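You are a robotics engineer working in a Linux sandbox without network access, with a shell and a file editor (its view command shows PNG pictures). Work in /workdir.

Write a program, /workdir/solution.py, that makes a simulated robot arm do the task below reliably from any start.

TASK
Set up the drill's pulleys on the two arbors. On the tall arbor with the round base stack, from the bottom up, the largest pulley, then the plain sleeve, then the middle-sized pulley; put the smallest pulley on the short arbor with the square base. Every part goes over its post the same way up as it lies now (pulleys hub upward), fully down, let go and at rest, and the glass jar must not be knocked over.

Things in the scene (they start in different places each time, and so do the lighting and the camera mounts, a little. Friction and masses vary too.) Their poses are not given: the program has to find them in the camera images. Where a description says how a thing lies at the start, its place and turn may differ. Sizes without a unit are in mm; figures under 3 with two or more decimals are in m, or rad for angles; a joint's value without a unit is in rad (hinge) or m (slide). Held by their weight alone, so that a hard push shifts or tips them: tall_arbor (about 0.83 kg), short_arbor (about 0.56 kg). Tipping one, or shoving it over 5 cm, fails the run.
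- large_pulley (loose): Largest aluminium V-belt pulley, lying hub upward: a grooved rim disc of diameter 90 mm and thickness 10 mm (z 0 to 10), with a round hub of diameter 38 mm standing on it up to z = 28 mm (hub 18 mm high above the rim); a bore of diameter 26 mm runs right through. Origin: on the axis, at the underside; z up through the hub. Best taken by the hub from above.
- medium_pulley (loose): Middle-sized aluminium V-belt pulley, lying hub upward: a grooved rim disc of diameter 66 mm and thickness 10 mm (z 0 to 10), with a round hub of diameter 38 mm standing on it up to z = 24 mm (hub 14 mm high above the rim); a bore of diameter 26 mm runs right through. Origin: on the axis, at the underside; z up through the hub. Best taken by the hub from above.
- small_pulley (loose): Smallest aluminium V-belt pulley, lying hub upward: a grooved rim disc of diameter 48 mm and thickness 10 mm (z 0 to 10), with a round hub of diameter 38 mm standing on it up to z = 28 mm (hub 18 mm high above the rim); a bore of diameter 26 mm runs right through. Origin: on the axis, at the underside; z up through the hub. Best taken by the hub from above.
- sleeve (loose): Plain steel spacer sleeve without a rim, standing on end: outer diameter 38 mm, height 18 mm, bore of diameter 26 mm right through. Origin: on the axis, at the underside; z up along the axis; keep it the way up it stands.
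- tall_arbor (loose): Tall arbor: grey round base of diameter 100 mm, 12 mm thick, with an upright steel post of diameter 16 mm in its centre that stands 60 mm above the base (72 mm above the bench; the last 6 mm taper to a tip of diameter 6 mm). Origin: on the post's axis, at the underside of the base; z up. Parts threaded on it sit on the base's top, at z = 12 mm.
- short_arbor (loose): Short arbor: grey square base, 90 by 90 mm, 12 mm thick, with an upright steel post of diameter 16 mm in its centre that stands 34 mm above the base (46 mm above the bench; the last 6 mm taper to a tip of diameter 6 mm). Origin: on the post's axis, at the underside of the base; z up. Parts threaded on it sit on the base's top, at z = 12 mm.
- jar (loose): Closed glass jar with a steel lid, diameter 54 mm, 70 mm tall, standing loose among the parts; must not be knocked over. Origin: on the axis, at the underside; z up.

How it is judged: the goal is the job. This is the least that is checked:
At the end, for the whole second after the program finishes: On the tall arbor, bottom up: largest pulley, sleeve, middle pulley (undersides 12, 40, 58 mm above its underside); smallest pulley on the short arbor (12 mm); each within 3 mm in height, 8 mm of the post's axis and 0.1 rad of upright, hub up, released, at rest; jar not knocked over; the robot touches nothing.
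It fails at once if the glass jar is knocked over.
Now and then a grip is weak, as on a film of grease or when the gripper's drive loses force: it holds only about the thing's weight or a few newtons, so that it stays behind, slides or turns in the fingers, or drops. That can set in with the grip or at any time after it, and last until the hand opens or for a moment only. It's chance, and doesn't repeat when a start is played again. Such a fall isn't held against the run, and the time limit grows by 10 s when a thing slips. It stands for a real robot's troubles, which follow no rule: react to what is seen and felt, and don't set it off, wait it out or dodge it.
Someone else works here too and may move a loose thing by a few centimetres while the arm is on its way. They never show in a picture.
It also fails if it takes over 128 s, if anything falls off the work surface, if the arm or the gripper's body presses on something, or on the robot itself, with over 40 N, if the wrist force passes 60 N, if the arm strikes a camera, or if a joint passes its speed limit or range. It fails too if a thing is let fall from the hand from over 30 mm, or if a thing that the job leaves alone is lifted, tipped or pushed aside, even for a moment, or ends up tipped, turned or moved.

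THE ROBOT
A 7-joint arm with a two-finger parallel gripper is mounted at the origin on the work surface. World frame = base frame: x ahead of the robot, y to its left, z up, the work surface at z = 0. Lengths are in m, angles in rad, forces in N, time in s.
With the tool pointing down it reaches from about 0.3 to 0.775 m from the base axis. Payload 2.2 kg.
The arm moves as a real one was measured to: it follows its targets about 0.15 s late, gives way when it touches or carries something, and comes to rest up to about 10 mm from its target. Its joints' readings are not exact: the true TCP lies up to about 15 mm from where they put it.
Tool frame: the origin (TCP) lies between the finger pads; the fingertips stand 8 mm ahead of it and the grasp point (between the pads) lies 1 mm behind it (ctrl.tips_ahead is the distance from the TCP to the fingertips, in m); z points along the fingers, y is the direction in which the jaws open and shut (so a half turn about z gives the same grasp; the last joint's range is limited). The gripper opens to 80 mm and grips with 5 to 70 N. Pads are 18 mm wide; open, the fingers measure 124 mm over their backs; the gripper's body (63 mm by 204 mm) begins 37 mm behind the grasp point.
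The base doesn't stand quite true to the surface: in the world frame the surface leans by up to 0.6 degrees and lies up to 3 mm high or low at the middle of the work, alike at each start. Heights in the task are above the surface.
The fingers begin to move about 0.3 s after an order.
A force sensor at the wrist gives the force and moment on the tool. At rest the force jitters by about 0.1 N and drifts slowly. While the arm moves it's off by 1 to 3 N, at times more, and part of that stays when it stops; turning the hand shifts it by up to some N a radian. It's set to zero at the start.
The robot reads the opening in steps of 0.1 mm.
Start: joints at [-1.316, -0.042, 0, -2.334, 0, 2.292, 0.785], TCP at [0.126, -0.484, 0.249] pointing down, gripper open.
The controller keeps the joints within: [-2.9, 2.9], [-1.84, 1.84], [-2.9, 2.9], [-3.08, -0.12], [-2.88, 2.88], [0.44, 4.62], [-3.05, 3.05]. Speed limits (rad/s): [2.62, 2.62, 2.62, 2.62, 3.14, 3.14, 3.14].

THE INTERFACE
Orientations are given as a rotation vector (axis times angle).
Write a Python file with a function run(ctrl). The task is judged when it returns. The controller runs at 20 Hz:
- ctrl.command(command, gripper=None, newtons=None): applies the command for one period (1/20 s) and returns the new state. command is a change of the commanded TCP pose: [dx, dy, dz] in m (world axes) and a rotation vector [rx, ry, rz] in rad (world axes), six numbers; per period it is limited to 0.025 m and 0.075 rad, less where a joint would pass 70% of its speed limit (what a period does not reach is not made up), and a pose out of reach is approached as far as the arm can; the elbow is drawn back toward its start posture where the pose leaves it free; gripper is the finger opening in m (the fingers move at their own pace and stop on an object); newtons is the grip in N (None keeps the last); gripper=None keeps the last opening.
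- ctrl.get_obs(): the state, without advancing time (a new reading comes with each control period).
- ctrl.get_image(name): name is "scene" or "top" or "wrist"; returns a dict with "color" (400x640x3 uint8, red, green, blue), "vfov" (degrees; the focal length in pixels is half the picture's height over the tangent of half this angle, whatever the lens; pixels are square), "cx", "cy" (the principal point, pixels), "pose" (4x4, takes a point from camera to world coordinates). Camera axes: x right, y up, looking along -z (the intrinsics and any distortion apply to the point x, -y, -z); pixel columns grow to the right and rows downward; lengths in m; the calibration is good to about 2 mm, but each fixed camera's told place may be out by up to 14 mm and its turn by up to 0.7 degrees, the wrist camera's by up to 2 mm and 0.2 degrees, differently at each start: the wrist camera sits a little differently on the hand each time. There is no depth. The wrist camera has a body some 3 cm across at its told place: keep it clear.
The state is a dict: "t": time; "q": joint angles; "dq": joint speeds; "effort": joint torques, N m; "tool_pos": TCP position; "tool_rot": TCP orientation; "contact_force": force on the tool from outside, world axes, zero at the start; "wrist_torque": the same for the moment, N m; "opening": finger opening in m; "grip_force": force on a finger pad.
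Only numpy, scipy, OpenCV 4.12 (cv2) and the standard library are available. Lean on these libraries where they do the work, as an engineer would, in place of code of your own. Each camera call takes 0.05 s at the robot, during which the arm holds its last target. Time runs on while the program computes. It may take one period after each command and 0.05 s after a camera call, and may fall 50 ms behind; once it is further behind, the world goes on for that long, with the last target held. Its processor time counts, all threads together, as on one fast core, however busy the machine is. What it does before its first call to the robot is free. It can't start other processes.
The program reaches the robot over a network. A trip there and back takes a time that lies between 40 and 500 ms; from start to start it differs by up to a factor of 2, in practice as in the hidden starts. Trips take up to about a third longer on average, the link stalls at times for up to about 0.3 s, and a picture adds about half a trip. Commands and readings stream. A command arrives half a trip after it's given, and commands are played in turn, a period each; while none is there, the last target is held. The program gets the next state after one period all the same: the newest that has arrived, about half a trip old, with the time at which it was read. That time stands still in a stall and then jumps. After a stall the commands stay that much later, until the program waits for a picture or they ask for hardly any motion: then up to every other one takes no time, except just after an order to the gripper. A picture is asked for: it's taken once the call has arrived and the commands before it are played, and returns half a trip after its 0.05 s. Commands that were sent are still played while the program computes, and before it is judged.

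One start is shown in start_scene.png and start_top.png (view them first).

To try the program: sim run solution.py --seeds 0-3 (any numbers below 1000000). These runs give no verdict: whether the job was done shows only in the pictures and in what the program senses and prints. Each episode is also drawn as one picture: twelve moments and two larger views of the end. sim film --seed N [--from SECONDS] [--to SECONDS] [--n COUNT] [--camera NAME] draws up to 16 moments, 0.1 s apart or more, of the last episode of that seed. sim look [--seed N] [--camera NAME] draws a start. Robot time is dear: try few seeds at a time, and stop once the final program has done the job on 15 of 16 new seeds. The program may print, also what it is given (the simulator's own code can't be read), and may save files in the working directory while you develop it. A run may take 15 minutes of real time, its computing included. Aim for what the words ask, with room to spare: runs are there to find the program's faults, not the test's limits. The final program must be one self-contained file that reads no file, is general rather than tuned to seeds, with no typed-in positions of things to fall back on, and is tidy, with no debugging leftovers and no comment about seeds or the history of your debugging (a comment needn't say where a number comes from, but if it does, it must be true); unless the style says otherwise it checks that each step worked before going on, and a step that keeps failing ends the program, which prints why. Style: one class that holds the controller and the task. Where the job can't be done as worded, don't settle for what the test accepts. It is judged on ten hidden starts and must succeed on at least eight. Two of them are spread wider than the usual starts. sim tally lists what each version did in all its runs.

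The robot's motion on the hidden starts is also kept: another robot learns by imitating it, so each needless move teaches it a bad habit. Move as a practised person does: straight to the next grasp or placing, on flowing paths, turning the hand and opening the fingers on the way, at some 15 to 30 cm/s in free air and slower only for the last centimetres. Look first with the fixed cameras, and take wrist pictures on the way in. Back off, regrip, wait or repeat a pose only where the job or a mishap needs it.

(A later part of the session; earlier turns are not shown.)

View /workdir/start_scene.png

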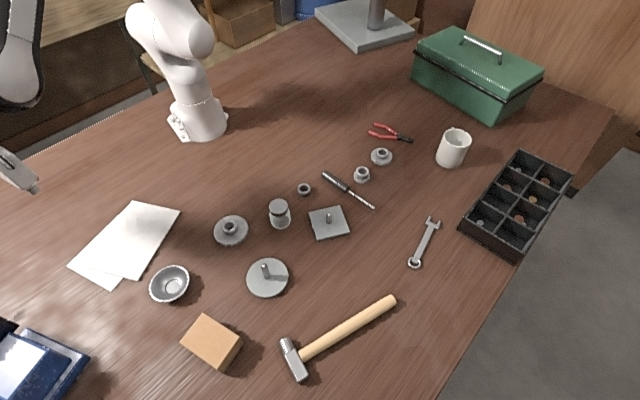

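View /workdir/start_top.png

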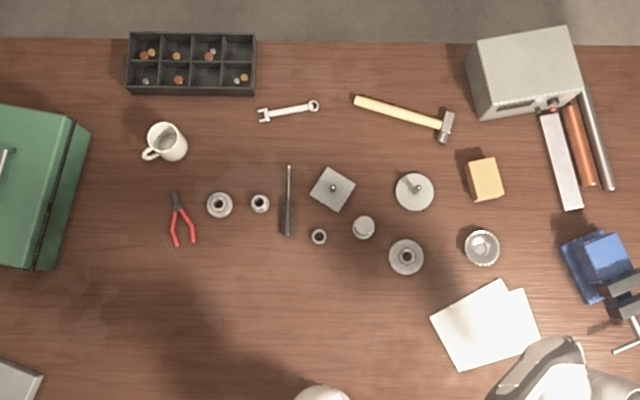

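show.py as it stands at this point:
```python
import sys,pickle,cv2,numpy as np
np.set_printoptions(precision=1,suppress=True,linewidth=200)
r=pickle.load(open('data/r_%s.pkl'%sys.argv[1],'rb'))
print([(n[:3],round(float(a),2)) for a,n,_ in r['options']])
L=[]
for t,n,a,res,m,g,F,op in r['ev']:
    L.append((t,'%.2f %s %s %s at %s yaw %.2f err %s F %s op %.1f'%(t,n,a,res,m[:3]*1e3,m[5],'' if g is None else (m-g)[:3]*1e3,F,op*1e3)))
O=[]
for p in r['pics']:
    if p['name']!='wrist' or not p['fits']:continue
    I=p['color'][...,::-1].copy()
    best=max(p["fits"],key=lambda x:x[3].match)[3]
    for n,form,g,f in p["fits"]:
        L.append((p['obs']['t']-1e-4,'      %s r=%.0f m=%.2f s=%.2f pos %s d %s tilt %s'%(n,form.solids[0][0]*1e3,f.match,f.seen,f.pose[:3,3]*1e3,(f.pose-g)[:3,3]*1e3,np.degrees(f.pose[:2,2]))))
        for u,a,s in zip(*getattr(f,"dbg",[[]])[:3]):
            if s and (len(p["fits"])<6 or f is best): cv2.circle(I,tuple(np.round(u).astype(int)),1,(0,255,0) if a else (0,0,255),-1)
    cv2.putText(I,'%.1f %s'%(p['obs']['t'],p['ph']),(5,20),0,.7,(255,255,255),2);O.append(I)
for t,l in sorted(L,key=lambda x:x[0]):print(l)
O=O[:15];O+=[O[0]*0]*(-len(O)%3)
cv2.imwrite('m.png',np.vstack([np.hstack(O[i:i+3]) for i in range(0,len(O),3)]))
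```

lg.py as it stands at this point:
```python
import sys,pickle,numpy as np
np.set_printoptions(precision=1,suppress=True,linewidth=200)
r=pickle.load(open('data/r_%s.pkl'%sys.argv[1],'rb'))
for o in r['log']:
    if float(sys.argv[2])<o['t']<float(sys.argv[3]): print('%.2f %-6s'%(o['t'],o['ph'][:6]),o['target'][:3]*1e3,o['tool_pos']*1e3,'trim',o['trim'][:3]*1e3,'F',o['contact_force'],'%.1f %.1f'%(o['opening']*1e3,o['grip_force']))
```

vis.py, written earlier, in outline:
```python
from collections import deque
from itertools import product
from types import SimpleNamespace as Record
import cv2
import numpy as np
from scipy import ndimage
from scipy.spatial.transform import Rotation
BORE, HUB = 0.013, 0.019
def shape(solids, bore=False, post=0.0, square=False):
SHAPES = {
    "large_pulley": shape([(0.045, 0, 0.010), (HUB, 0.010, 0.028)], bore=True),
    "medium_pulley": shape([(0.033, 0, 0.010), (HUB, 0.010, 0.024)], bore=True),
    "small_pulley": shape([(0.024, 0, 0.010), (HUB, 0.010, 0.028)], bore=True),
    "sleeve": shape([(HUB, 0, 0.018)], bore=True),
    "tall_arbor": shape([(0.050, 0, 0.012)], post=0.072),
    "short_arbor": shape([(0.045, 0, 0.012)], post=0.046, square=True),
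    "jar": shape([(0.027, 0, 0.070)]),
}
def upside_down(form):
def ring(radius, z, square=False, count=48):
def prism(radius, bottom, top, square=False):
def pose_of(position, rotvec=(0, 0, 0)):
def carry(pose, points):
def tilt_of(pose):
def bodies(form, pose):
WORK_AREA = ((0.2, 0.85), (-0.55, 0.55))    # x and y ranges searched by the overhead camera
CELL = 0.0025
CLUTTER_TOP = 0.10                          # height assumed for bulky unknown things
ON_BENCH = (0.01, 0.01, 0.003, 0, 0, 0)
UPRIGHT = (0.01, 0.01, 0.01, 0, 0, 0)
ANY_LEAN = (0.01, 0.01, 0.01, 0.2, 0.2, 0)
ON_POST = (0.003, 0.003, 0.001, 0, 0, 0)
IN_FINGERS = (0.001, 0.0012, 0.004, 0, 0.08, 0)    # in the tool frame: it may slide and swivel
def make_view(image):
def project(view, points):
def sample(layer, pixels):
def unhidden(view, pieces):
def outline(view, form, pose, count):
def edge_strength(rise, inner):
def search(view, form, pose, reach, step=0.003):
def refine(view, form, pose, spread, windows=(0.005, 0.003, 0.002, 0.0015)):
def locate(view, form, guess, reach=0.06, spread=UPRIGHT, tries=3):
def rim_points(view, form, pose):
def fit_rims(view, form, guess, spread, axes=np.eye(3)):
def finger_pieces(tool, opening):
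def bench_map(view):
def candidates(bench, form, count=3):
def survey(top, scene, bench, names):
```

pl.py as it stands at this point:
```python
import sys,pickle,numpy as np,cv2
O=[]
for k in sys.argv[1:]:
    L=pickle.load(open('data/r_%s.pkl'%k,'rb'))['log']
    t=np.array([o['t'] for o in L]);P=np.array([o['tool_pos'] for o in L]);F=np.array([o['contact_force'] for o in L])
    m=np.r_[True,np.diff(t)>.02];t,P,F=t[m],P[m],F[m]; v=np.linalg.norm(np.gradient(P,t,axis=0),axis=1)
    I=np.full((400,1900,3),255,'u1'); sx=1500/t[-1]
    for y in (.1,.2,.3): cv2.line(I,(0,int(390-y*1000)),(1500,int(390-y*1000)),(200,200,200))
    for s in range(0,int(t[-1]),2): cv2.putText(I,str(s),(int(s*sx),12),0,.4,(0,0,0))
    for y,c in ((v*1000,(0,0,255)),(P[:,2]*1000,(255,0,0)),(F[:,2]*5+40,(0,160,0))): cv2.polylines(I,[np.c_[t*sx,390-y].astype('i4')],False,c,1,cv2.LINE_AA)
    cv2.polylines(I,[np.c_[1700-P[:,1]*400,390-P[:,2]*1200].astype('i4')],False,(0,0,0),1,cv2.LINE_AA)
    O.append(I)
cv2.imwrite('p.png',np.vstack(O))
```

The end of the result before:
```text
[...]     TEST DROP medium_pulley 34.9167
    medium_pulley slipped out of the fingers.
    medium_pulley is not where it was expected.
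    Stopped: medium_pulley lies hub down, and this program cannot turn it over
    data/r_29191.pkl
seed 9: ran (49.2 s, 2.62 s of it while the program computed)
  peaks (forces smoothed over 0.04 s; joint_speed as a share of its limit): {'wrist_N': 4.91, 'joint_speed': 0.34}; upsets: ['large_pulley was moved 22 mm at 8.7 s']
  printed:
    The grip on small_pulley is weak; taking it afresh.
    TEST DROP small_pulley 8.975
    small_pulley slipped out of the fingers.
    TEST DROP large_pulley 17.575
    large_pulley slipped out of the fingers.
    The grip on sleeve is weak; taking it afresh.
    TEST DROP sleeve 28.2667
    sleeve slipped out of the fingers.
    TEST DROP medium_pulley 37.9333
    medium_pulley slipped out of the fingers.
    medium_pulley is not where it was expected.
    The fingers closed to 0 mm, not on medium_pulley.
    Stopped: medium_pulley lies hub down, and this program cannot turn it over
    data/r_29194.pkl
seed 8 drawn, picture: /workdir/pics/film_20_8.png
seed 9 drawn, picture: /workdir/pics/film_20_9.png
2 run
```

```bash
cd /workdir; python3 show.py 29194|grep -v -E "  locate" | cut -c1-130|head -60; python3 lg.py 29194 5.0 7.2 | awk 'NR%2'
```

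View /workdir/pics/film_20_9.png

```text
[('lar', 1.12), ('lar', 0.55), ('med', 1.15), ('sma', 1.05), ('sma', 0.27), ('sle', 1.1), ('tal', 1.34), ('tal', 0.42), ('tal', 0.
3.07 fly [] True at [ 537.1 -276.2  132.1] yaw -1.66 err [-14.5   2.4  28.8] F [ 0.  -1.  -0.3] op 58.0
3.23 sight_part ['small_pulley'] True at [ 550.  -273.5  110.5] yaw -1.68 err  F [ 0.9 -0.1 -0.6] op 58.0
4.28 lower [] True at [ 540.7 -291.    30.4] yaw -1.70 err [0.1 0.7 3.9] F [-0.4  0.1 -0.6] op 58.0
4.97 close_fingers [] True at [ 541.2 -293.3   26.9] yaw -1.69 err  F [-0.2 -0.2  0.9] op 37.5
5.12 fly [] False at [ 541.2 -293.5   26.9] yaw -1.68 err [ 145.9 -561.8  -75. ] F [-0.  -0.3  0.7] op 37.8
5.67 open_fingers [] None at [ 541.3 -294.4   27. ] yaw -1.68 err  F [-0.2 -0.4 -0.1] op 46.3
5.72 lower [] True at [ 541.3 -294.4   27. ] yaw -1.68 err [ 0.1 -1.1  0.1] F [ 0.  -0.6 -0. ] op 51.1
6.42 close_fingers [] True at [ 541.6 -294.    26.9] yaw -1.68 err  F [-0.1 -0.3 -0.5] op 37.5
6.42 regrip [] True at [ 541.6 -294.    26.9] yaw -1.68 err  F [-0.1 -0.3 -0.5] op 37.5
9.32 fly [] True at [392.8 254.9 122.2] yaw -0.66 err [ -3.1 -13.1  20.3] F [-1.2  0.5 -2.5] op 37.5
      fit_rims r=24 m=0.47 s=1.00 pos [386.1 265.5  90.7] d [-3.3  0.2 -3.8] tilt [ 0.7 -0.8]
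9.48 sight_arbor ['short_arbor'] True at [392.1 268.  111. ] yaw -0.64 err  F [-0.2  0.3  0. ] op 42.4
9.78 lower [] False at [397.6 266.5  98.1] yaw -0.64 err [ 1.8  0.5 52.9] F [-0.2 -0.3  0.9] op 28.9
10.43 fly [] True at [393.2 268.6 103.6] yaw -0.64 err [ 1.3  0.  -2.6] F [-0.3 -0.2 -0. ] op 23.6
      fit_rims r=24 m=0.49 s=1.00 pos [391.9 264.8  17.2] d [ 1.8 -3.4 -0.9] tilt [0. 0.]
10.59 sight_on_post ['small_pulley', 'short_arbor'] True at [392.4 268.4 102.8] yaw -0.64 err  F [-0.3 -0.1 -0.2] op 39.4
10.59 sight_part ['small_pulley', 'short_arbor'] True at [392.4 268.4 102.8] yaw -0.64 err  F [-0.3 -0.1 -0.2] op 39.4
11.92 lower [] True at [391.8 265.4  44.2] yaw -0.65 err [-0.1  0.6  3.9] F [-0.2 -0.2 -0. ] op 58.0
12.62 close_fingers [] True at [393.4 265.3  40.5] yaw -0.63 err  F [-0.4  0.1  1.4] op 37.6
13.12 open_fingers [] None at [394.  265.1  40.3] yaw -0.62 err  F [-0.5 -0.4 -0. ] op 46.0
14.47 fly [] True at [527.4 250.4 129. ] yaw -0.65 err [-14.2  -3.8  18.8] F [ 0.8 -0.2 -0.9] op 58.0
14.62 sight_part ['large_pulley'] True at [542.7 252.8 113.6] yaw -0.64 err  F [ 1.  -0.1 -0.7] op 58.0
15.72 lower [] True at [520.3 241.5  38.4] yaw -0.64 err [-2.5 -1.1  4.5] F [-0.3 -0.3 -0.2] op 58.0
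16.43 close_fingers [] True at [523.4 242.6  35. ] yaw -0.64 err  F [-0.7 -0.1  0.9] op 37.4
17.98 fly [] True at [665.9  77.8 147.7] yaw -0.65 err [-12.    2.1  13.4] F [ 1.  -0.2 -1.1] op 38.1
      fit_rims r=45 m=0.28 s=1.00 pos [675.9  70.6 108.3] d [ 1.2 -2.  -7.5] tilt [-4.1  2.6]
18.13 sight_arbor ['tall_arbor'] True at [679.1  71.2 137.3] yaw -0.65 err  F [-0.5 -1.1 -0.5] op 42.7
18.38 lower [] False at [682.5  73.3 130.3] yaw -0.65 err [ 3.8 -1.1 82.6] F [-0.1  0.1  0.6] op 28.9
19.03 fly [] True at [685.1  72.8 128. ] yaw -0.64 err [ 2.2 -0.1 16.9] F [-0.2  0.   0.6] op 23.6
      fit_rims r=45 m=0.37 s=1.00 pos [674.8  73.6  19.2] d [-3.6 -0.9 -1.4] tilt [0. 0.]
19.20 sight_on_post ['large_pulley', 'tall_arbor'] True at [681.6  71.7 116.1] yaw -0.64 err  F [-1.8 -0.8  0.3] op 40.3
19.20 sight_part ['large_pulley', 'tall_arbor'] True at [681.6  71.7 116.1] yaw -0.64 err  F [-1.8 -0.8  0.3] op 40.3
20.36 lower [] True at [674.6  73.1  50.1] yaw -0.64 err [-0.2 -0.5  4.8] F [-0.2  0.4 -0.6] op 58.0
21.06 close_fingers [] True at [675.   73.9  45.3] yaw -0.64 err  F [ 0.3  0.1 -0.5] op 37.6
21.56 open_fingers [] None at [675.   74.   45.3] yaw -0.64 err  F [-0.2 -0.2 -0.1] op 46.0
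23.51 fly [] True at [471.8 -89.8 110. ] yaw -0.04 err [15.4  3.2  9.1] F [-1.  -0.4  1.6] op 58.0
23.67 sight_part ['sleeve'] True at [461.4 -95.6 102.5] yaw 0.00 err  F [-0.4  0.4 -0.2] op 58.0
24.72 lower [] True at [457.7 -92.6  21.7] yaw 0.04 err [1.5 0.6 3.6] F [-0.3  0.7 -0.6] op 58.0
25.42 close_fingers [] True at [458.1 -93.   18.6] yaw 0.04 err  F [-0.6  0.3  0.5] op 37.8
25.62 fly [] False at [458.1 -93.1  18.6] yaw 0.04 err [-222.2 -167.7 -108. ] F [-0.5  0.1  0.1] op 38.8
26.17 open_fingers [] None at [459.2 -93.4  19.6] yaw 0.04 err  F [-0.2  0.1 -0.3] op 44.2
26.22 lower [] True at [459.1 -93.4  19.5] yaw 0.04 err [ 1.  -0.3  0.9] F [-0.3  0.2 -0. ] op 48.8
26.92 close_fingers [] True at [458.7 -93.3  18.8] yaw 0.04 err  F [-0.5  0.1  0.8] op 37.5
26.92 regrip [] True at [458.7 -93.3  18.8] yaw 0.04 err  F [-0.5  0.1  0.8] op 37.5
28.67 fly [] True at [662.4  67.8 146.2] yaw 0.05 err [-18.5  -6.9  19.5] F [ 0.4  0.7 -0.1] op 37.5
      fit_rims r=19 m=0.26 s=1.00 pos [672.5  75.6 119.6] d [-0.   0.5 -2.8] tilt [ 1.9 -1.2]
28.85 sight_arbor ['tall_arbor'] True at [680.3  77.  130.8] yaw 0.05 err  F [-1.4  0.3 -1.2] op 42.8
29.11 lower [] False at [685.8  76.  122.1] yaw 0.05 err [ 3.   3.5 59. ] F [0.3 0.3 0.6] op 28.1
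29.76 fly [] True at [688.1  76.3 121.1] yaw 0.05 err [ 4.7 -0.  21.4] F [-0.6  0.   1. ] op 23.6
      fit_rims r=19 m=0.34 s=1.00 pos [675.6  74.   47.6] d [-4.6  1.6  0.6] tilt [0. 0.]
29.92 sight_on_post ['sleeve', 'tall_arbor'] True at [685.7  76.5 113.3] yaw 0.05 err  F [-0.4  1.   0.9] op 39.4
29.92 sight_part ['sleeve', 'tall_arbor'] True at [685.7  76.5 113.3] yaw 0.05 err  F [-0.4  1.   0.9] op 39.4
31.02 lower [] True at [675.3  74.1  68. ] yaw 0.04 err [-0.4  0.1  4.9] F [-0.1  0.7 -0.2] op 58.0
31.73 close_fingers [] True at [676.2  73.9  62.8] yaw 0.04 err  F [-0.6  0.2  0.1] op 37.5
32.23 open_fingers [] None at [676.3  73.8  62.8] yaw 0.04 err  F [-0.6  0.2 -0.1] op 45.9
34.38 fly [] True at [ 408.6 -166.8  117. ] yaw 0.02 err [13.2  2.8 10.2] F [-0.3 -0.2  0.7] op 58.0
34.53 sight_part ['medium_pulley'] True at [ 399.2 -172.7  110.6] yaw 0.03 err  F [-0.9  0.   0. ] op 58.0
35.53 lower [] True at [ 397.5 -171.5   30. ] yaw 0.04 err [ 1.1 -0.9  4.9] F [-0.8 -0.2 -0.3] op 58.0
36.23 close_fingers [] True at [ 398.3 -170.9   25.4] yaw 0.04 err  F [-0.4  0.4  0.7] op 37.6
5.03 fly    [ 540.6 -291.7   26.5] [ 541.2 -293.3   26.9] trim [-0.4 -0.7 -0.6] F [-0.3 -0.1  1.5] 37.5 40.0
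5.12 fly    [ 540.6 -291.7   28.5] [ 541.2 -293.5   26.9] trim [-0.4 -0.6 -0.5] F [-0.  -0.3  0.7] 37.8 13.9
5.22 open_f [ 541.2 -293.3   26.9] [ 541.2 -293.5   26.8] trim [-0.4 -0.6 -0.5] F [ 0.1 -0.6  1. ] 37.9 10.9
5.33 open_f [ 541.2 -293.3   26.9] [ 541.1 -293.4   26.8] trim [-0.4 -0.6 -0.5] F [-0.1  0.   0.3] 37.9 10.8
5.42 open_f [ 541.2 -293.3   26.9] [ 541.1 -294.1   27. ] trim [-0.4 -0.6 -0.5] F [ 0.2 -0.2 -0.1] 37.9 10.8
5.53 open_f [ 541.2 -293.3   26.9] [ 541.3 -294.2   27. ] trim [-0.4 -0.6 -0.5] F [-0.5 -0.2  0.6] 37.9 10.8
5.62 open_f [ 541.2 -293.3   26.9] [ 541.3 -294.3   27. ] trim [-0.4 -0.6 -0.5] F [-0.1 -0.4  0.1] 41.9 0.0
5.72 lower  [ 541.2 -293.3   26.9] [ 541.3 -294.4   27. ] trim [-0.4 -0.6 -0.5] F [ 0.  -0.6 -0. ] 51.1 0.0
5.83 close_ [ 541.2 -293.3   26.9] [ 541.2 -294.6   26.9] trim [-0.4 -0.3 -0.5] F [-0.  -0.3 -0.1] 57.1 0.0
5.92 close_ [ 541.2 -293.3   26.9] [ 541.2 -294.6   26.9] trim [-0.4 -0.2 -0.5] F [-0.2 -0.4 -0.1] 57.9 0.0
6.03 close_ [ 541.2 -293.3   26.9] [ 541.3 -294.5   26.9] trim [-0.4  0.1 -0.5] F [ 0.  -0.1 -0.2] 58.0 0.0
6.12 close_ [ 541.2 -293.3   26.9] [ 541.4 -294.3   26.9] trim [-0.4  0.3 -0.5] F [-0.1 -0.4 -0.1] 57.3 0.0
6.22 close_ [ 541.2 -293.3   26.9] [ 541.5 -294.1   26.9] trim [-0.5  0.4 -0.5] F [-0.2 -0.1 -0. ] 49.5 0.0
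6.33 close_ [ 541.2 -293.3   26.9] [ 541.5 -294.    26.9] trim [-0.5  0.4 -0.5] F [-0.2 -0.3 -0.2] 39.9 0.0
6.42 close_ [ 541.2 -293.3   26.9] [ 541.6 -294.    26.9] trim [-0.5  0.4 -0.5] F [-0.1 -0.3 -0.5] 37.5 40.0
6.53 fly    [ 541.2 -293.3   27.3] [ 541.5 -294.    26.9] trim [-0.4  0.4 -0.5] F [-0.2 -0.4  0. ] 37.5 40.0
6.62 fly    [ 541.2 -293.3   32.2] [ 541.5 -293.9   26.8] trim [-0.4  0.3 -0.4] F [-0.6 -0.3  1.1] 37.5 40.0
6.72 fly    [ 541.2 -293.3   44.3] [ 541.4 -293.9   26.9] trim [-0.3  0.2 -0.3] F [ 0.4 -0.9 -0.3] 37.5 40.0
6.83 fly    [ 541.1 -292.9   62.5] [ 540.6 -293.1   28.7] trim [-0.2  0.2 -0.2] F [-0.1  0.2 -2.6] 37.5 40.0
6.92 fly    [ 539.9 -288.2   83.4] [ 541.7 -293.7   38.7] trim [-0.1  0.1 -0.1] F [-0.3 -0.2 -2.3] 37.5 40.0
7.03 fly    [ 536.9 -276.6  102.6] [ 543.9 -294.4   58.5] trim [-0.1  0.1 -0.1] F [ 0.3 -1.3 -3.2] 37.5 40.0
7.12 fly    [ 532.  -257.8  116.3] [ 544.2 -290.3   82.7] trim [-0.1  0.1 -0.1] F [ 0.4 -2.5 -1.7] 37.5 40.0
```

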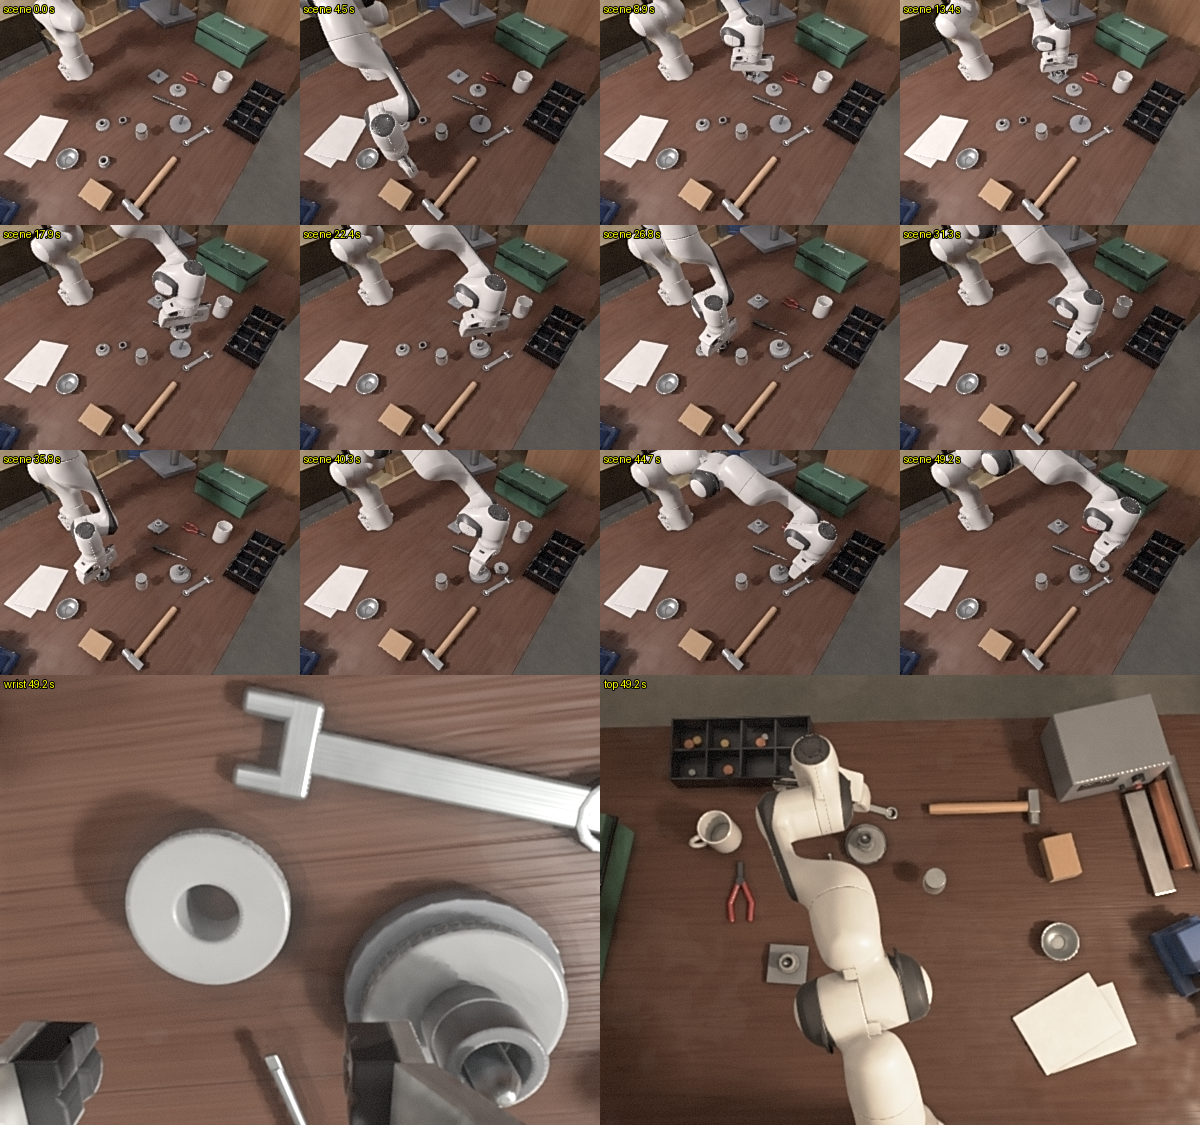

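```bash
cd /workdir; sim run dev.py --seeds 47,52,34,24 | tee out.txt; cat > cl.py <<'E'
from vis import *
exec(open('task.py').read())
import pickle,sys
np.set_printoptions(precision=2,suppress=True,linewidth=200)
for k in sys.argv[1:]:
    r=pickle.load(open('data/r_%s.pkl'%k,'rb'))
    J=[f.pose[:3,3] for p in r['pics'] if p['name']=='wrist' for n,form,g,f in p['fits'] if form.top==.07 and f.match>.75 and f.seen>.2]
    j=np.median(J,0) if J else r['surveyed']['jar'][:3,3]
    P=carry(pose_of(j),np.vstack([ring(.027,z) for z in np.arange(0,.071,.01)]))
    best=[]
    for o in r['log']:
        L=carry(np.linalg.inv(pose_of(o['tool_pos'],o['tool_rot'])),P)
        d=[np.linalg.norm(np.maximum(abs(L-c)-h,0),axis=1).min() for c,h in (((0,0,-.015),(.01,o['opening']/2+.02,.023)),((0,0,-.088),(.0315,.102,.05)),((.0656,.02,-.0836),(.017,.017,.017)))]
        best.append(d)
    best=np.array(best); print(k,len(J),'jar gaps fingers/body/cam mm',best.min(0)*1e3,[round(r['log'][i]['t'],1) for i in best.argmin(0)])
    print('   yaws',np.array([e[4][5] for e in r['ev'] if e[1] in('fly','lower')]))
    print('   on-post',[round(float(f.match),2) for p in r['pics'] for n,_,g,f in p['fits'] if n=='fit_rims' and p['ph']==''],'off',[round(float(np.linalg.norm((f.pose-g)[:2,3])*1e3),1) for p in r['pics'] for n,_,g,f in p['fits'] if n=='fit_rims' and p['ph']==''])
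E
K=$(grep -o 'r_[0-9]*' out.txt | cut -c3-); python3 cl.py $K; python3 pl.py $K
```

View /workdir/p.png

```text
seed 47: ran (33.65 s, 0.84 s of it while the program computed)
  peaks (forces smoothed over 0.04 s; joint_speed as a share of its limit): {'wrist_N': 7.0, 'joint_speed': 0.36}
  printed:
    The grip on medium_pulley is weak; taking it afresh.
    All four parts are seated.
    data/r_1358.pkl
seed 52: ran (32.99 s, 0.53 s of it while the program computed)
  peaks (forces smoothed over 0.04 s; joint_speed as a share of its limit): {'wrist_N': 7.23, 'joint_speed': 0.48}
  printed:
    All four parts are seated.
    data/r_1361.pkl
seed 34: ran (40.88 s, 0.59 s of it while the program computed)
  peaks (forces smoothed over 0.04 s; joint_speed as a share of its limit): {'wrist_N': 7.51, 'joint_speed': 0.31}
  printed:
    The grip on sleeve is weak; taking it afresh.
    All four parts are seated.
    data/r_1359.pkl
seed 24: ran (45.13 s, 0.61 s of it while the program computed)
  peaks (forces smoothed over 0.04 s; joint_speed as a share of its limit): {'wrist_N': 7.47, 'joint_speed': 0.69}; upsets: ['large_pulley was moved 35 mm at 8.4 s']
  printed:
    All four parts are seated.
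    data/r_1360.pkl
seed 24 drawn, picture: /workdir/pics/film_24_24.png
seed 34 drawn, picture: /workdir/pics/film_24_34.png
seed 47 drawn, picture: /workdir/pics/film_24_47.png
seed 52 drawn, picture: /workdir/pics/film_24_52.png
4 run
1358 1 jar gaps fingers/body/cam mm [37.93 20.05 28.61] [3.8, 19.0, 28.4]
   yaws [-0.94 -0.94 -0.92 -0.94 -0.93 -0.94 -0.4  -0.34 -0.73 -0.79 -0.78 -0.79 -1.43 -1.54 -1.54 -1.55 -1.3  -1.25]
   on-post [0.47, 0.52, 0.52, 0.32] off [2.6, 1.3, 1.9, 2.2]
1361 0 jar gaps fingers/body/cam mm [64.22 33.   36.56] [19.3, 19.4, 20.3]
   yaws [-1.3  -1.31 -0.94 -0.94 -1.05 -1.09 -0.98 -0.94 -0.96 -0.94 -0.96 -0.94  0.29  0.41  0.42  0.41]
   on-post [0.36, 0.47, 0.47, 0.52] off [3.5, 0.9, 1.8, 2.0]
1359 1 jar gaps fingers/body/cam mm [34.68 25.9  24.4 ] [6.4, 4.2, 5.0]
   yaws [0.81 0.94 0.96 0.93 0.95 0.93 0.7  0.71 1.52 1.24 1.23 1.22 0.7  0.7  0.72 0.7  0.69 0.7 ]
   on-post [0.5, 0.51, 0.52, 0.56] off [3.6, 1.9, 2.5, 0.2]
1360 2 jar gaps fingers/body/cam mm [24.06  8.22 61.12] [14.2, 16.3, 11.7]
   yaws [-0.58 -0.56 -0.6  -0.57  0.14  0.48  0.98  1.08  0.88  0.86  0.9   0.93  0.94  0.93  0.76  0.78]
   on-post [0.54, 0.47, 0.62, 0.52] off [2.9, 3.5, 3.2, 2.5]
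```

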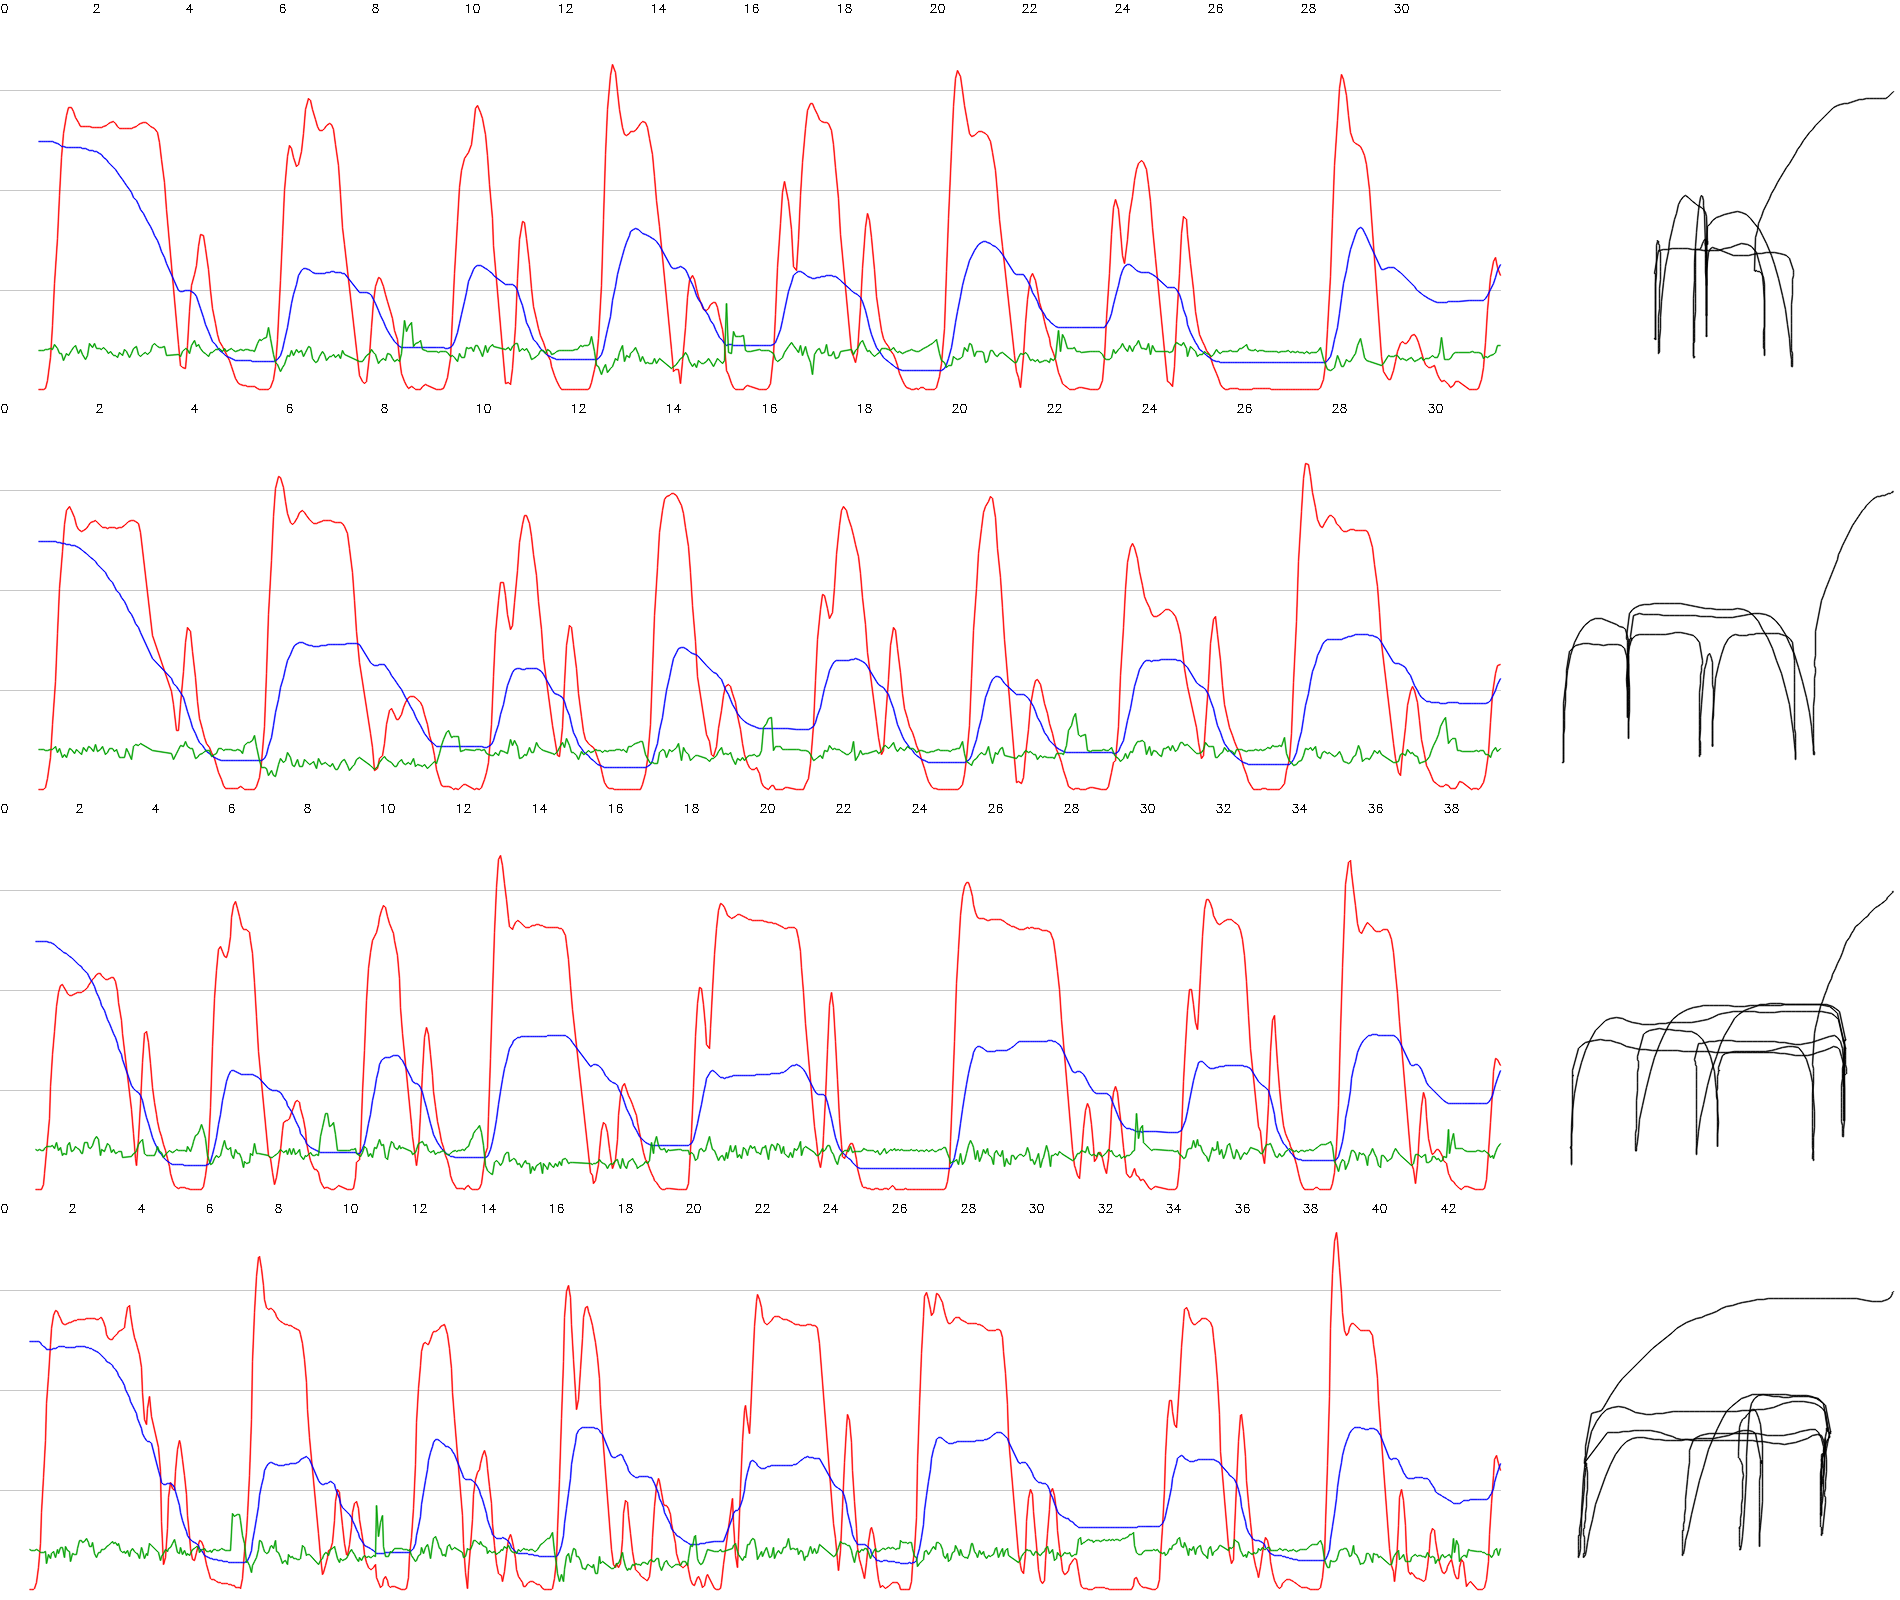

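```bash
cd /workdir; python3 show.py 1360|grep -v -E "m=0.0" | cut -c1-130|head -42; python3 lg.py 1360 1.5 6 | awk 'NR%3==0';python3 lg.py 1360 14 17.5 | awk 'NR%3==0'
```

View /workdir/pics/film_24_24.png

```text
[('lar', 1.14), ('lar', 0.67), ('med', 1.18), ('sma', 1.05), ('sma', 0.39), ('sle', 0.96), ('tal', 1.45), ('sho', 1.37), ('jar', 1
4.42 fly [] True at [356.1 270.3 146.9] yaw -0.58 err [ -7.9 -37.7  43.5] F [0.4 0.6 0.9] op 58.0
      locate r=24 m=0.91 s=1.00 pos [385.4 288.8   4.2] d [ 21.3 -19.3   3.8] tilt [-1.9  1. ]
4.58 sight_part ['small_pulley'] True at [362.2 283.9 127.7] yaw -0.58 err  F [0.1 0.5 0.5] op 58.0
6.12 lower [] True at [386.4 288.9  31.8] yaw -0.56 err [1.  0.1 4.5] F [-0.2 -0.7 -0. ] op 58.0
6.83 close_fingers [] True at [387.1 290.3  27.5] yaw -0.57 err  F [-1.7 -1.9  6.7] op 37.5
9.03 fly [] True at [ 388.6 -138.2  130.4] yaw -0.60 err [-11.   -5.7  28.1] F [-0.2 -1.3 -0.9] op 37.5
      fit_rims r=24 m=0.42 s=1.00 pos [ 387.5 -145.2  104.8] d [-1.9  1.3  2.7] tilt [ 1.9 -0.5]
      locate r=45 m=1.00 s=0.79 pos [ 406.  -146.1    2.6] d [  6.9 -14.   -0.4] tilt [0. 0.]
9.18 sight_arbor ['short_arbor'] True at [ 391.6 -150.9  117.7] yaw -0.59 err  F [ 0.7 -0.1 -1.2] op 37.5
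10.99 lower [] True at [ 409.4 -148.    36.6] yaw -0.57 err [ 0.9 -0.3  1.3] F [-1.5  3.1  8.9] op 37.5
11.49 open_fingers [] None at [ 412.3 -149.    37.6] yaw -0.57 err  F [-0.5 -0.   0.3] op 45.9
      fit_rims r=24 m=0.54 s=1.00 pos [ 408.8 -146.5   12.5] d [ 2.9 -0.3 -2.2] tilt [0. 0.]
11.66 sight_on_post ['small_pulley', 'short_arbor'] True at [ 412.5 -149.1   37.7] yaw -0.57 err  F [-0.1 -0.3 -0. ] op 57.3
13.26 fly [] True at [602.  -98.  135.6] yaw 0.14 err [-20.9 -18.9  27.3] F [1.  0.4 0.4] op 58.0
      locate r=45 m=0.87 s=0.98 pos [593.2 -99.4   5.5] d [-29.7 -20.3   3.2] tilt [-1.2  0.5]
      locate r=27 m=0.95 s=0.23 pos [ 558.6 -179.7    1.5] d [ 0.1 -9.3  0.3] tilt [0. 0.]
13.43 sight_part ['large_pulley'] True at [617.9 -96.2 119.9] yaw 0.20 err  F [ 1.8 -0.7 -0.2] op 58.0
15.18 lower [] True at [593.7 -99.9  36.4] yaw 0.48 err [ 0.4 -0.5  4.9] F [ 0.8 -0.1 -0.2] op 58.0
15.88 close_fingers [] True at [593.5 -99.8  33.6] yaw 0.49 err  F [-0.5  0.2  1.7] op 37.3
17.57 fly [] True at [ 589.3 -307.7  155. ] yaw 0.98 err [-12.4 -10.6  22.2] F [ 0.  -2.  -2.2] op 37.3
      fit_rims r=45 m=0.66 s=1.00 pos [ 591.9 -316.7  118.1] d [-0.3  0.2 -3. ] tilt [-1.9  1. ]
      locate r=50 m=1.00 s=0.58 pos [ 607.6 -303.1    3.5] d [ 5.9 -6.1  0.7] tilt [0. 0.]
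      locate r=27 m=0.75 s=0.18 pos [ 555.  -179.8    3.2] d [-0.6 -5.1  0.1] tilt [0. 0.]
17.73 sight_arbor ['tall_arbor'] True at [ 593.3 -319.4  142. ] yaw 1.03 err  F [ 1.  -1.3 -2.5] op 37.3
20.14 lower [] True at [ 609.2 -303.8   45.5] yaw 1.08 err [ 1.3 -0.2 -1. ] F [0.1 0.3 0.9] op 37.3
20.64 open_fingers [] None at [ 612.3 -305.5   47.6] yaw 1.08 err  F [ 0.3 -0.1  0.1] op 45.7
      fit_rims r=45 m=0.47 s=1.00 pos [ 610.8 -304.3   14. ] d [ 3.3 -1.2 -1.5] tilt [0. 0.]
20.80 sight_on_post ['large_pulley', 'tall_arbor'] True at [ 613.1 -305.9   48.4] yaw 1.08 err  F [ 0.6 -0.1 -0.1] op 57.2
23.90 fly [] True at [633.4 230.1 131.5] yaw 0.88 err [-18.  -71.5  32.6] F [1.7 1.3 1.1] op 58.0
      locate r=19 m=0.84 s=1.00 pos [656.7 303.1   8.7] d [5.2 1.4 5.3] tilt [3.6 6.4]
24.27 sight_part ['sleeve'] True at [642.9 286.5 110.5] yaw 0.86 err  F [ 1.2  1.2 -0.9] op 58.0
25.62 lower [] True at [658.5 304.7  29. ] yaw 0.86 err [ 0.9 -0.1  4.9] F [ 0.3  0.1 -0.4] op 58.0
26.32 close_fingers [] True at [658.2 304.4  27. ] yaw 0.86 err  F [ 0.3 -0.1  1.6] op 37.7
29.43 fly [] True at [ 594.9 -314.4  148.2] yaw 0.90 err [-12.4 -10.9  24.4] F [ 1.4 -1.  -1.1] op 37.7
      fit_rims r=19 m=0.71 s=1.00 pos [ 595.7 -322.3  121.4] d [-0.7  0.3 -2.9] tilt [-3.6 -2. ]
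      locate r=50 m=0.78 s=1.00 pos [ 607.9 -303.2    4.6] d [ 0.3 -0.1  1.1] tilt [0. 0.]
      locate r=27 m=0.70 s=0.15 pos [ 555.2 -179.4    3.5] d [-1.9 -5.4  0.2] tilt [0. 0.]
29.59 sight_arbor ['tall_arbor'] True at [ 597.7 -325.5  134.5] yaw 0.90 err  F [ 1.3 -0.5 -2.2] op 37.7
32.90 lower [] True at [ 610.5 -302.6   62.2] yaw 0.93 err [ 1.1 -0.2 -3.5] F [ 0.1 -0.7  2.7] op 37.7
33.40 open_fingers [] None at [ 612.2 -302.4   63.4] yaw 0.93 err  F [ 0.3  0.3 -0.1] op 46.1
      fit_rims r=19 m=0.62 s=1.00 pos [ 611.  -302.3   42.4] d [ 3.1  0.9 -2.1] tilt [0. 0.]
1.62 fly    [ 166.1 -349.3  248.6] [ 158.  -403.7  241.9] trim [0. 0. 0.] F [-1.3 -0.5 -1.5] 58.1 0.0
1.76 fly    [ 177.6 -311.1  248.6] [ 169.  -366.1  243.2] trim [0. 0. 0.] F [0.1 0.9 0.6] 58.0 0.0
1.92 fly    [ 189.1 -272.9  248.6] [ 180.9 -325.6  243. ] trim [0. 0. 0.] F [ 0.2 -0.1  0.7] 58.0 0.0
2.06 fly    [ 200.6 -234.7  248.5] [ 191.8 -289.4  242.6] trim [0. 0. 0.] F [ 0.6 -0.3 -2.3] 58.0 0.0
2.22 fly    [ 212.1 -196.5  247.9] [ 204.3 -248.7  243. ] trim [0. 0. 0.] F [ 0.2 -0.1 -1. ] 58.0 0.0
2.37 fly    [ 223.6 -158.3  246.4] [ 216.  -209.8  243.3] trim [0. 0. 0.] F [-0.   1.6  1.9] 58.0 0.0
2.52 fly    [ 235.1 -120.1  243.8] [ 227.6 -170.9  242.8] trim [0. 0. 0.] F [0.3 0.3 2.3] 58.0 0.0
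2.66 fly    [246.6 -82.  240. ] [ 238.5 -134.1  241.3] trim [0. 0. 0.] F [-0.3 -0.7  0.8] 58.0 0.0
2.81 fly    [258.  -44.  234.8] [249.9 -95.1 238.6] trim [0. 0. 0.] F [ 2.5  0.1 -1.4] 58.0 0.0
2.97 fly    [269.4  -6.2 228.3] [261.2 -53.8 234.3] trim [0. 0. 0.] F [1.4 0.3 0. ] 58.0 0.0
3.12 fly    [280.7  31.3 220.5] [267.5 -14.9 228.8] trim [0. 0. 0.] F [-0.2  0.2  0.6] 58.0 0.0
3.27 fly    [291.9  68.6 211.3] [275.4  21.6 224.5] trim [0. 0. 0.] F [1.  2.3 1.8] 58.0 0.0
3.42 fly    [303.1 105.5 201. ] [285.6  57.6 217.7] trim [0. 0. 0.] F [0.1 0.3 1. ] 58.0 0.0
3.57 fly    [314.1 142.2 189.6] [296.7  93.6 208.1] trim [0. 0. 0.] F [ 0.3 -1.5 -0.5] 58.0 0.0
3.72 fly    [325.1 178.6 177.3] [307.8 130.5 196.9] trim [0. 0. 0.] F [ 0.4 -0.2 -0.2] 58.0 0.0
3.87 fly    [336.  214.8 164.1] [316.5 169.6 184.7] trim [0. 0. 0.] F [1.6 1.7 0.3] 58.0 0.0
4.02 fly    [346.8 250.7 150.2] [325.7 203.6 171.8] trim [0. 0. 0.] F [-0.8 -0.1 -0.7] 58.0 0.0
4.17 fly    [356.7 283.5 135.1] [334.5 232.9 156.5] trim [0. 0. 0.] F [-1.1  1.2 -0.1] 58.0 0.0
4.31 fly    [362.5 302.9 119.4] [344.1 253.1 148.3] trim [0. 0. 0.] F [-1.2 -0.7 -1.2] 58.0 0.0
4.62 lower  [364.  308.  103.5] [360.8 285.3 119.2] trim [0. 0. 0.] F [-1.5  1.2 -0.4] 58.0 0.0
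4.78 lower  [375.  299.  103.5] [357.8 288.2 105.9] trim [ 1.5 10.3 -2.2] F [-0.6  0.3 -0.6] 58.0 0.0
4.92 lower  [382.5 291.6  90.7] [364.8 287.3 106.5] trim [ 2.3 14.4 -2.3] F [-0.6 -0.5  0.3] 58.0 0.0
5.08 lower  [384.6 289.5  68.6] [379.  282.7 102.9] trim [ 3.8 17.1 -2.3] F [ 0.8 -0.2  2.1] 58.0 0.0
5.22 lower  [385.1 289.   54.7] [381.6 282.   84. ] trim [ 4.5 20.  -2.3] F [-0.6  0.1 -0.7] 58.0 0.0
5.38 lower  [385.3 288.8  46.9] [381.6 285.7  63.9] trim [ 5.8 21.5 -2.4] F [ 0.5  0.  -0.2] 58.0 0.0
5.53 lower  [385.3 288.8  42.6] [383.9 289.3  51.9] trim [ 6.7 21.7 -2.6] F [-0.6  0.2 -1. ] 58.0 0.0
5.67 lower  [385.3 288.8  34. ] [386.9 290.7  47.8] trim [ 6.5 21.  -2.7] F [-0.1  0.6  0.4] 58.0 0.0
5.83 lower  [385.4 288.8  29.1] [387.1 289.5  41.8] trim [ 5.6 20.5 -2.8] F [ 0.5  1.  -0.5] 58.0 0.0
5.97 lower  [385.4 288.8  27.6] [386.4 288.7  35. ] trim [ 5.2 20.5 -3.3] F [-0.4 -0.7  0.3] 58.0 0.0
14.12 lower  [593.5 -99.3  57.8] [ 591.5 -106.1   83.9] trim [-0.6 16.8 -1.6] F [-0.4 -0.3  0.8] 58.0 0.0
14.28 lower  [593.3 -99.4  48.6] [ 588.2 -103.4   64.4] trim [ 1.5 18.3 -1.6] F [ 0.5  0.4 -0.1] 58.0 0.0
14.43 lower  [593.3 -99.4  46.3] [ 588.8 -100.5   53.4] trim [ 3.  19.1 -1.8] F [ 0.9 -0.  -0.3] 58.0 0.0
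14.57 lower  [593.2 -99.4  43.5] [590.4 -98.7  51.5] trim [ 4.2 18.9 -2.3] F [ 0.3 -0.5 -0.5] 58.0 0.0
14.72 lower  [593.2 -99.4  36.3] [591.7 -98.2  51.7] trim [ 4.8 18.4 -2.5] F [0.3 0.3 0.6] 58.0 0.0
14.88 lower  [593.2 -99.4  32.6] [591.3 -98.7  45.3] trim [ 5.4 18.1 -2.8] F [ 0.6 -0.4  0.1] 58.0 0.0
15.03 lower  [593.2 -99.4  31.7] [591.9 -99.4  38.3] trim [ 6.1 18.  -3.5] F [ 0.2  0.2 -0.4] 58.0 0.0
15.18 lower  [593.2 -99.4  31.5] [593.7 -99.9  36.4] trim [ 6.1 18.1 -4.6] F [ 0.8 -0.1 -0.2] 58.0 0.0
15.32 close_ [593.2 -99.4  31.5] [ 594.5 -100.1   36.4] trim [ 5.8 18.3 -5.4] F [ 0.4 -0.2  0.1] 58.0 0.0
15.47 close_ [593.2 -99.4  31.5] [ 594.  -100.    35.4] trim [ 5.5 18.5 -6.3] F [0.4 0.2 0.1] 58.0 0.0
15.62 close_ [593.2 -99.4  31.5] [ 593.6 -100.1   34.3] trim [ 5.3 18.6 -7. ] F [ 0.4 -0.3 -0.2] 54.0 0.0
15.78 close_ [593.2 -99.4  31.5] [593.4 -99.9  33.6] trim [ 5.3 18.7 -7.2] F [-0.2  0.5  1.1] 39.9 0.4
15.93 fly    [593.2 -99.4  31.5] [593.5 -99.8  33.6] trim [ 5.3 18.6 -7.2] F [-0.5  0.2  2.1] 37.3 40.0
16.07 fly    [593.2 -99.4  36.8] [593.5 -99.8  33.5] trim [ 4.3 15.2 -5.9] F [-1.   0.3  3. ] 37.3 40.0
16.23 fly    [593.2 -99.4  58. ] [ 592.6 -100.5   33.8] trim [ 2.5  9.  -3.5] F [ 0.1  0.2 -3. ] 37.3 40.0
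16.38 fly    [593.2 -99.4  91.8] [ 591.7 -107.    44.7] trim [ 1.3  4.4 -1.7] F [ 0.2  1.  -4.9] 37.3 40.0
16.52 fly    [ 593.3 -101.1  126.1] [ 595.  -114.4   81.1] trim [ 0.7  2.3 -0.9] F [-0.1 -1.2 -1.3] 37.3 40.0
16.68 fly    [ 593.9 -115.4  148.6] [ 593.9 -118.2  125.5] trim [ 0.4  1.6 -0.6] F [ 0.4  0.3 -1.2] 37.3 40.0
16.82 fly    [ 595.2 -145.6  154.8] [ 589.5 -129.   155.2] trim [ 0.3  1.1 -0.4] F [ 0.5  0.8 -1.2] 37.3 40.0
16.98 fly    [ 596.8 -184.4  154.8] [ 585.9 -158.4  162.6] trim [ 0.2  0.7 -0.3] F [-0.9 -2.1 -3.7] 37.3 40.0
17.12 fly    [ 598.5 -224.1  154.8] [ 583.5 -199.9  162.7] trim [ 0.1  0.5 -0.2] F [-1.1  0.1 -2.8] 37.3 40.0
17.27 fly    [ 600.1 -261.4  153.3] [ 584.  -241.2  162.2] trim [ 0.1  0.4 -0.1] F [ 0.  -0.8 -3.5] 37.3 40.0
17.43 fly    [ 601.2 -287.3  147.1] [ 585.9 -278.9  161.2] trim [ 0.1  0.3 -0.1] F [-1.7 -0.7 -4.8] 37.3 40.0
```

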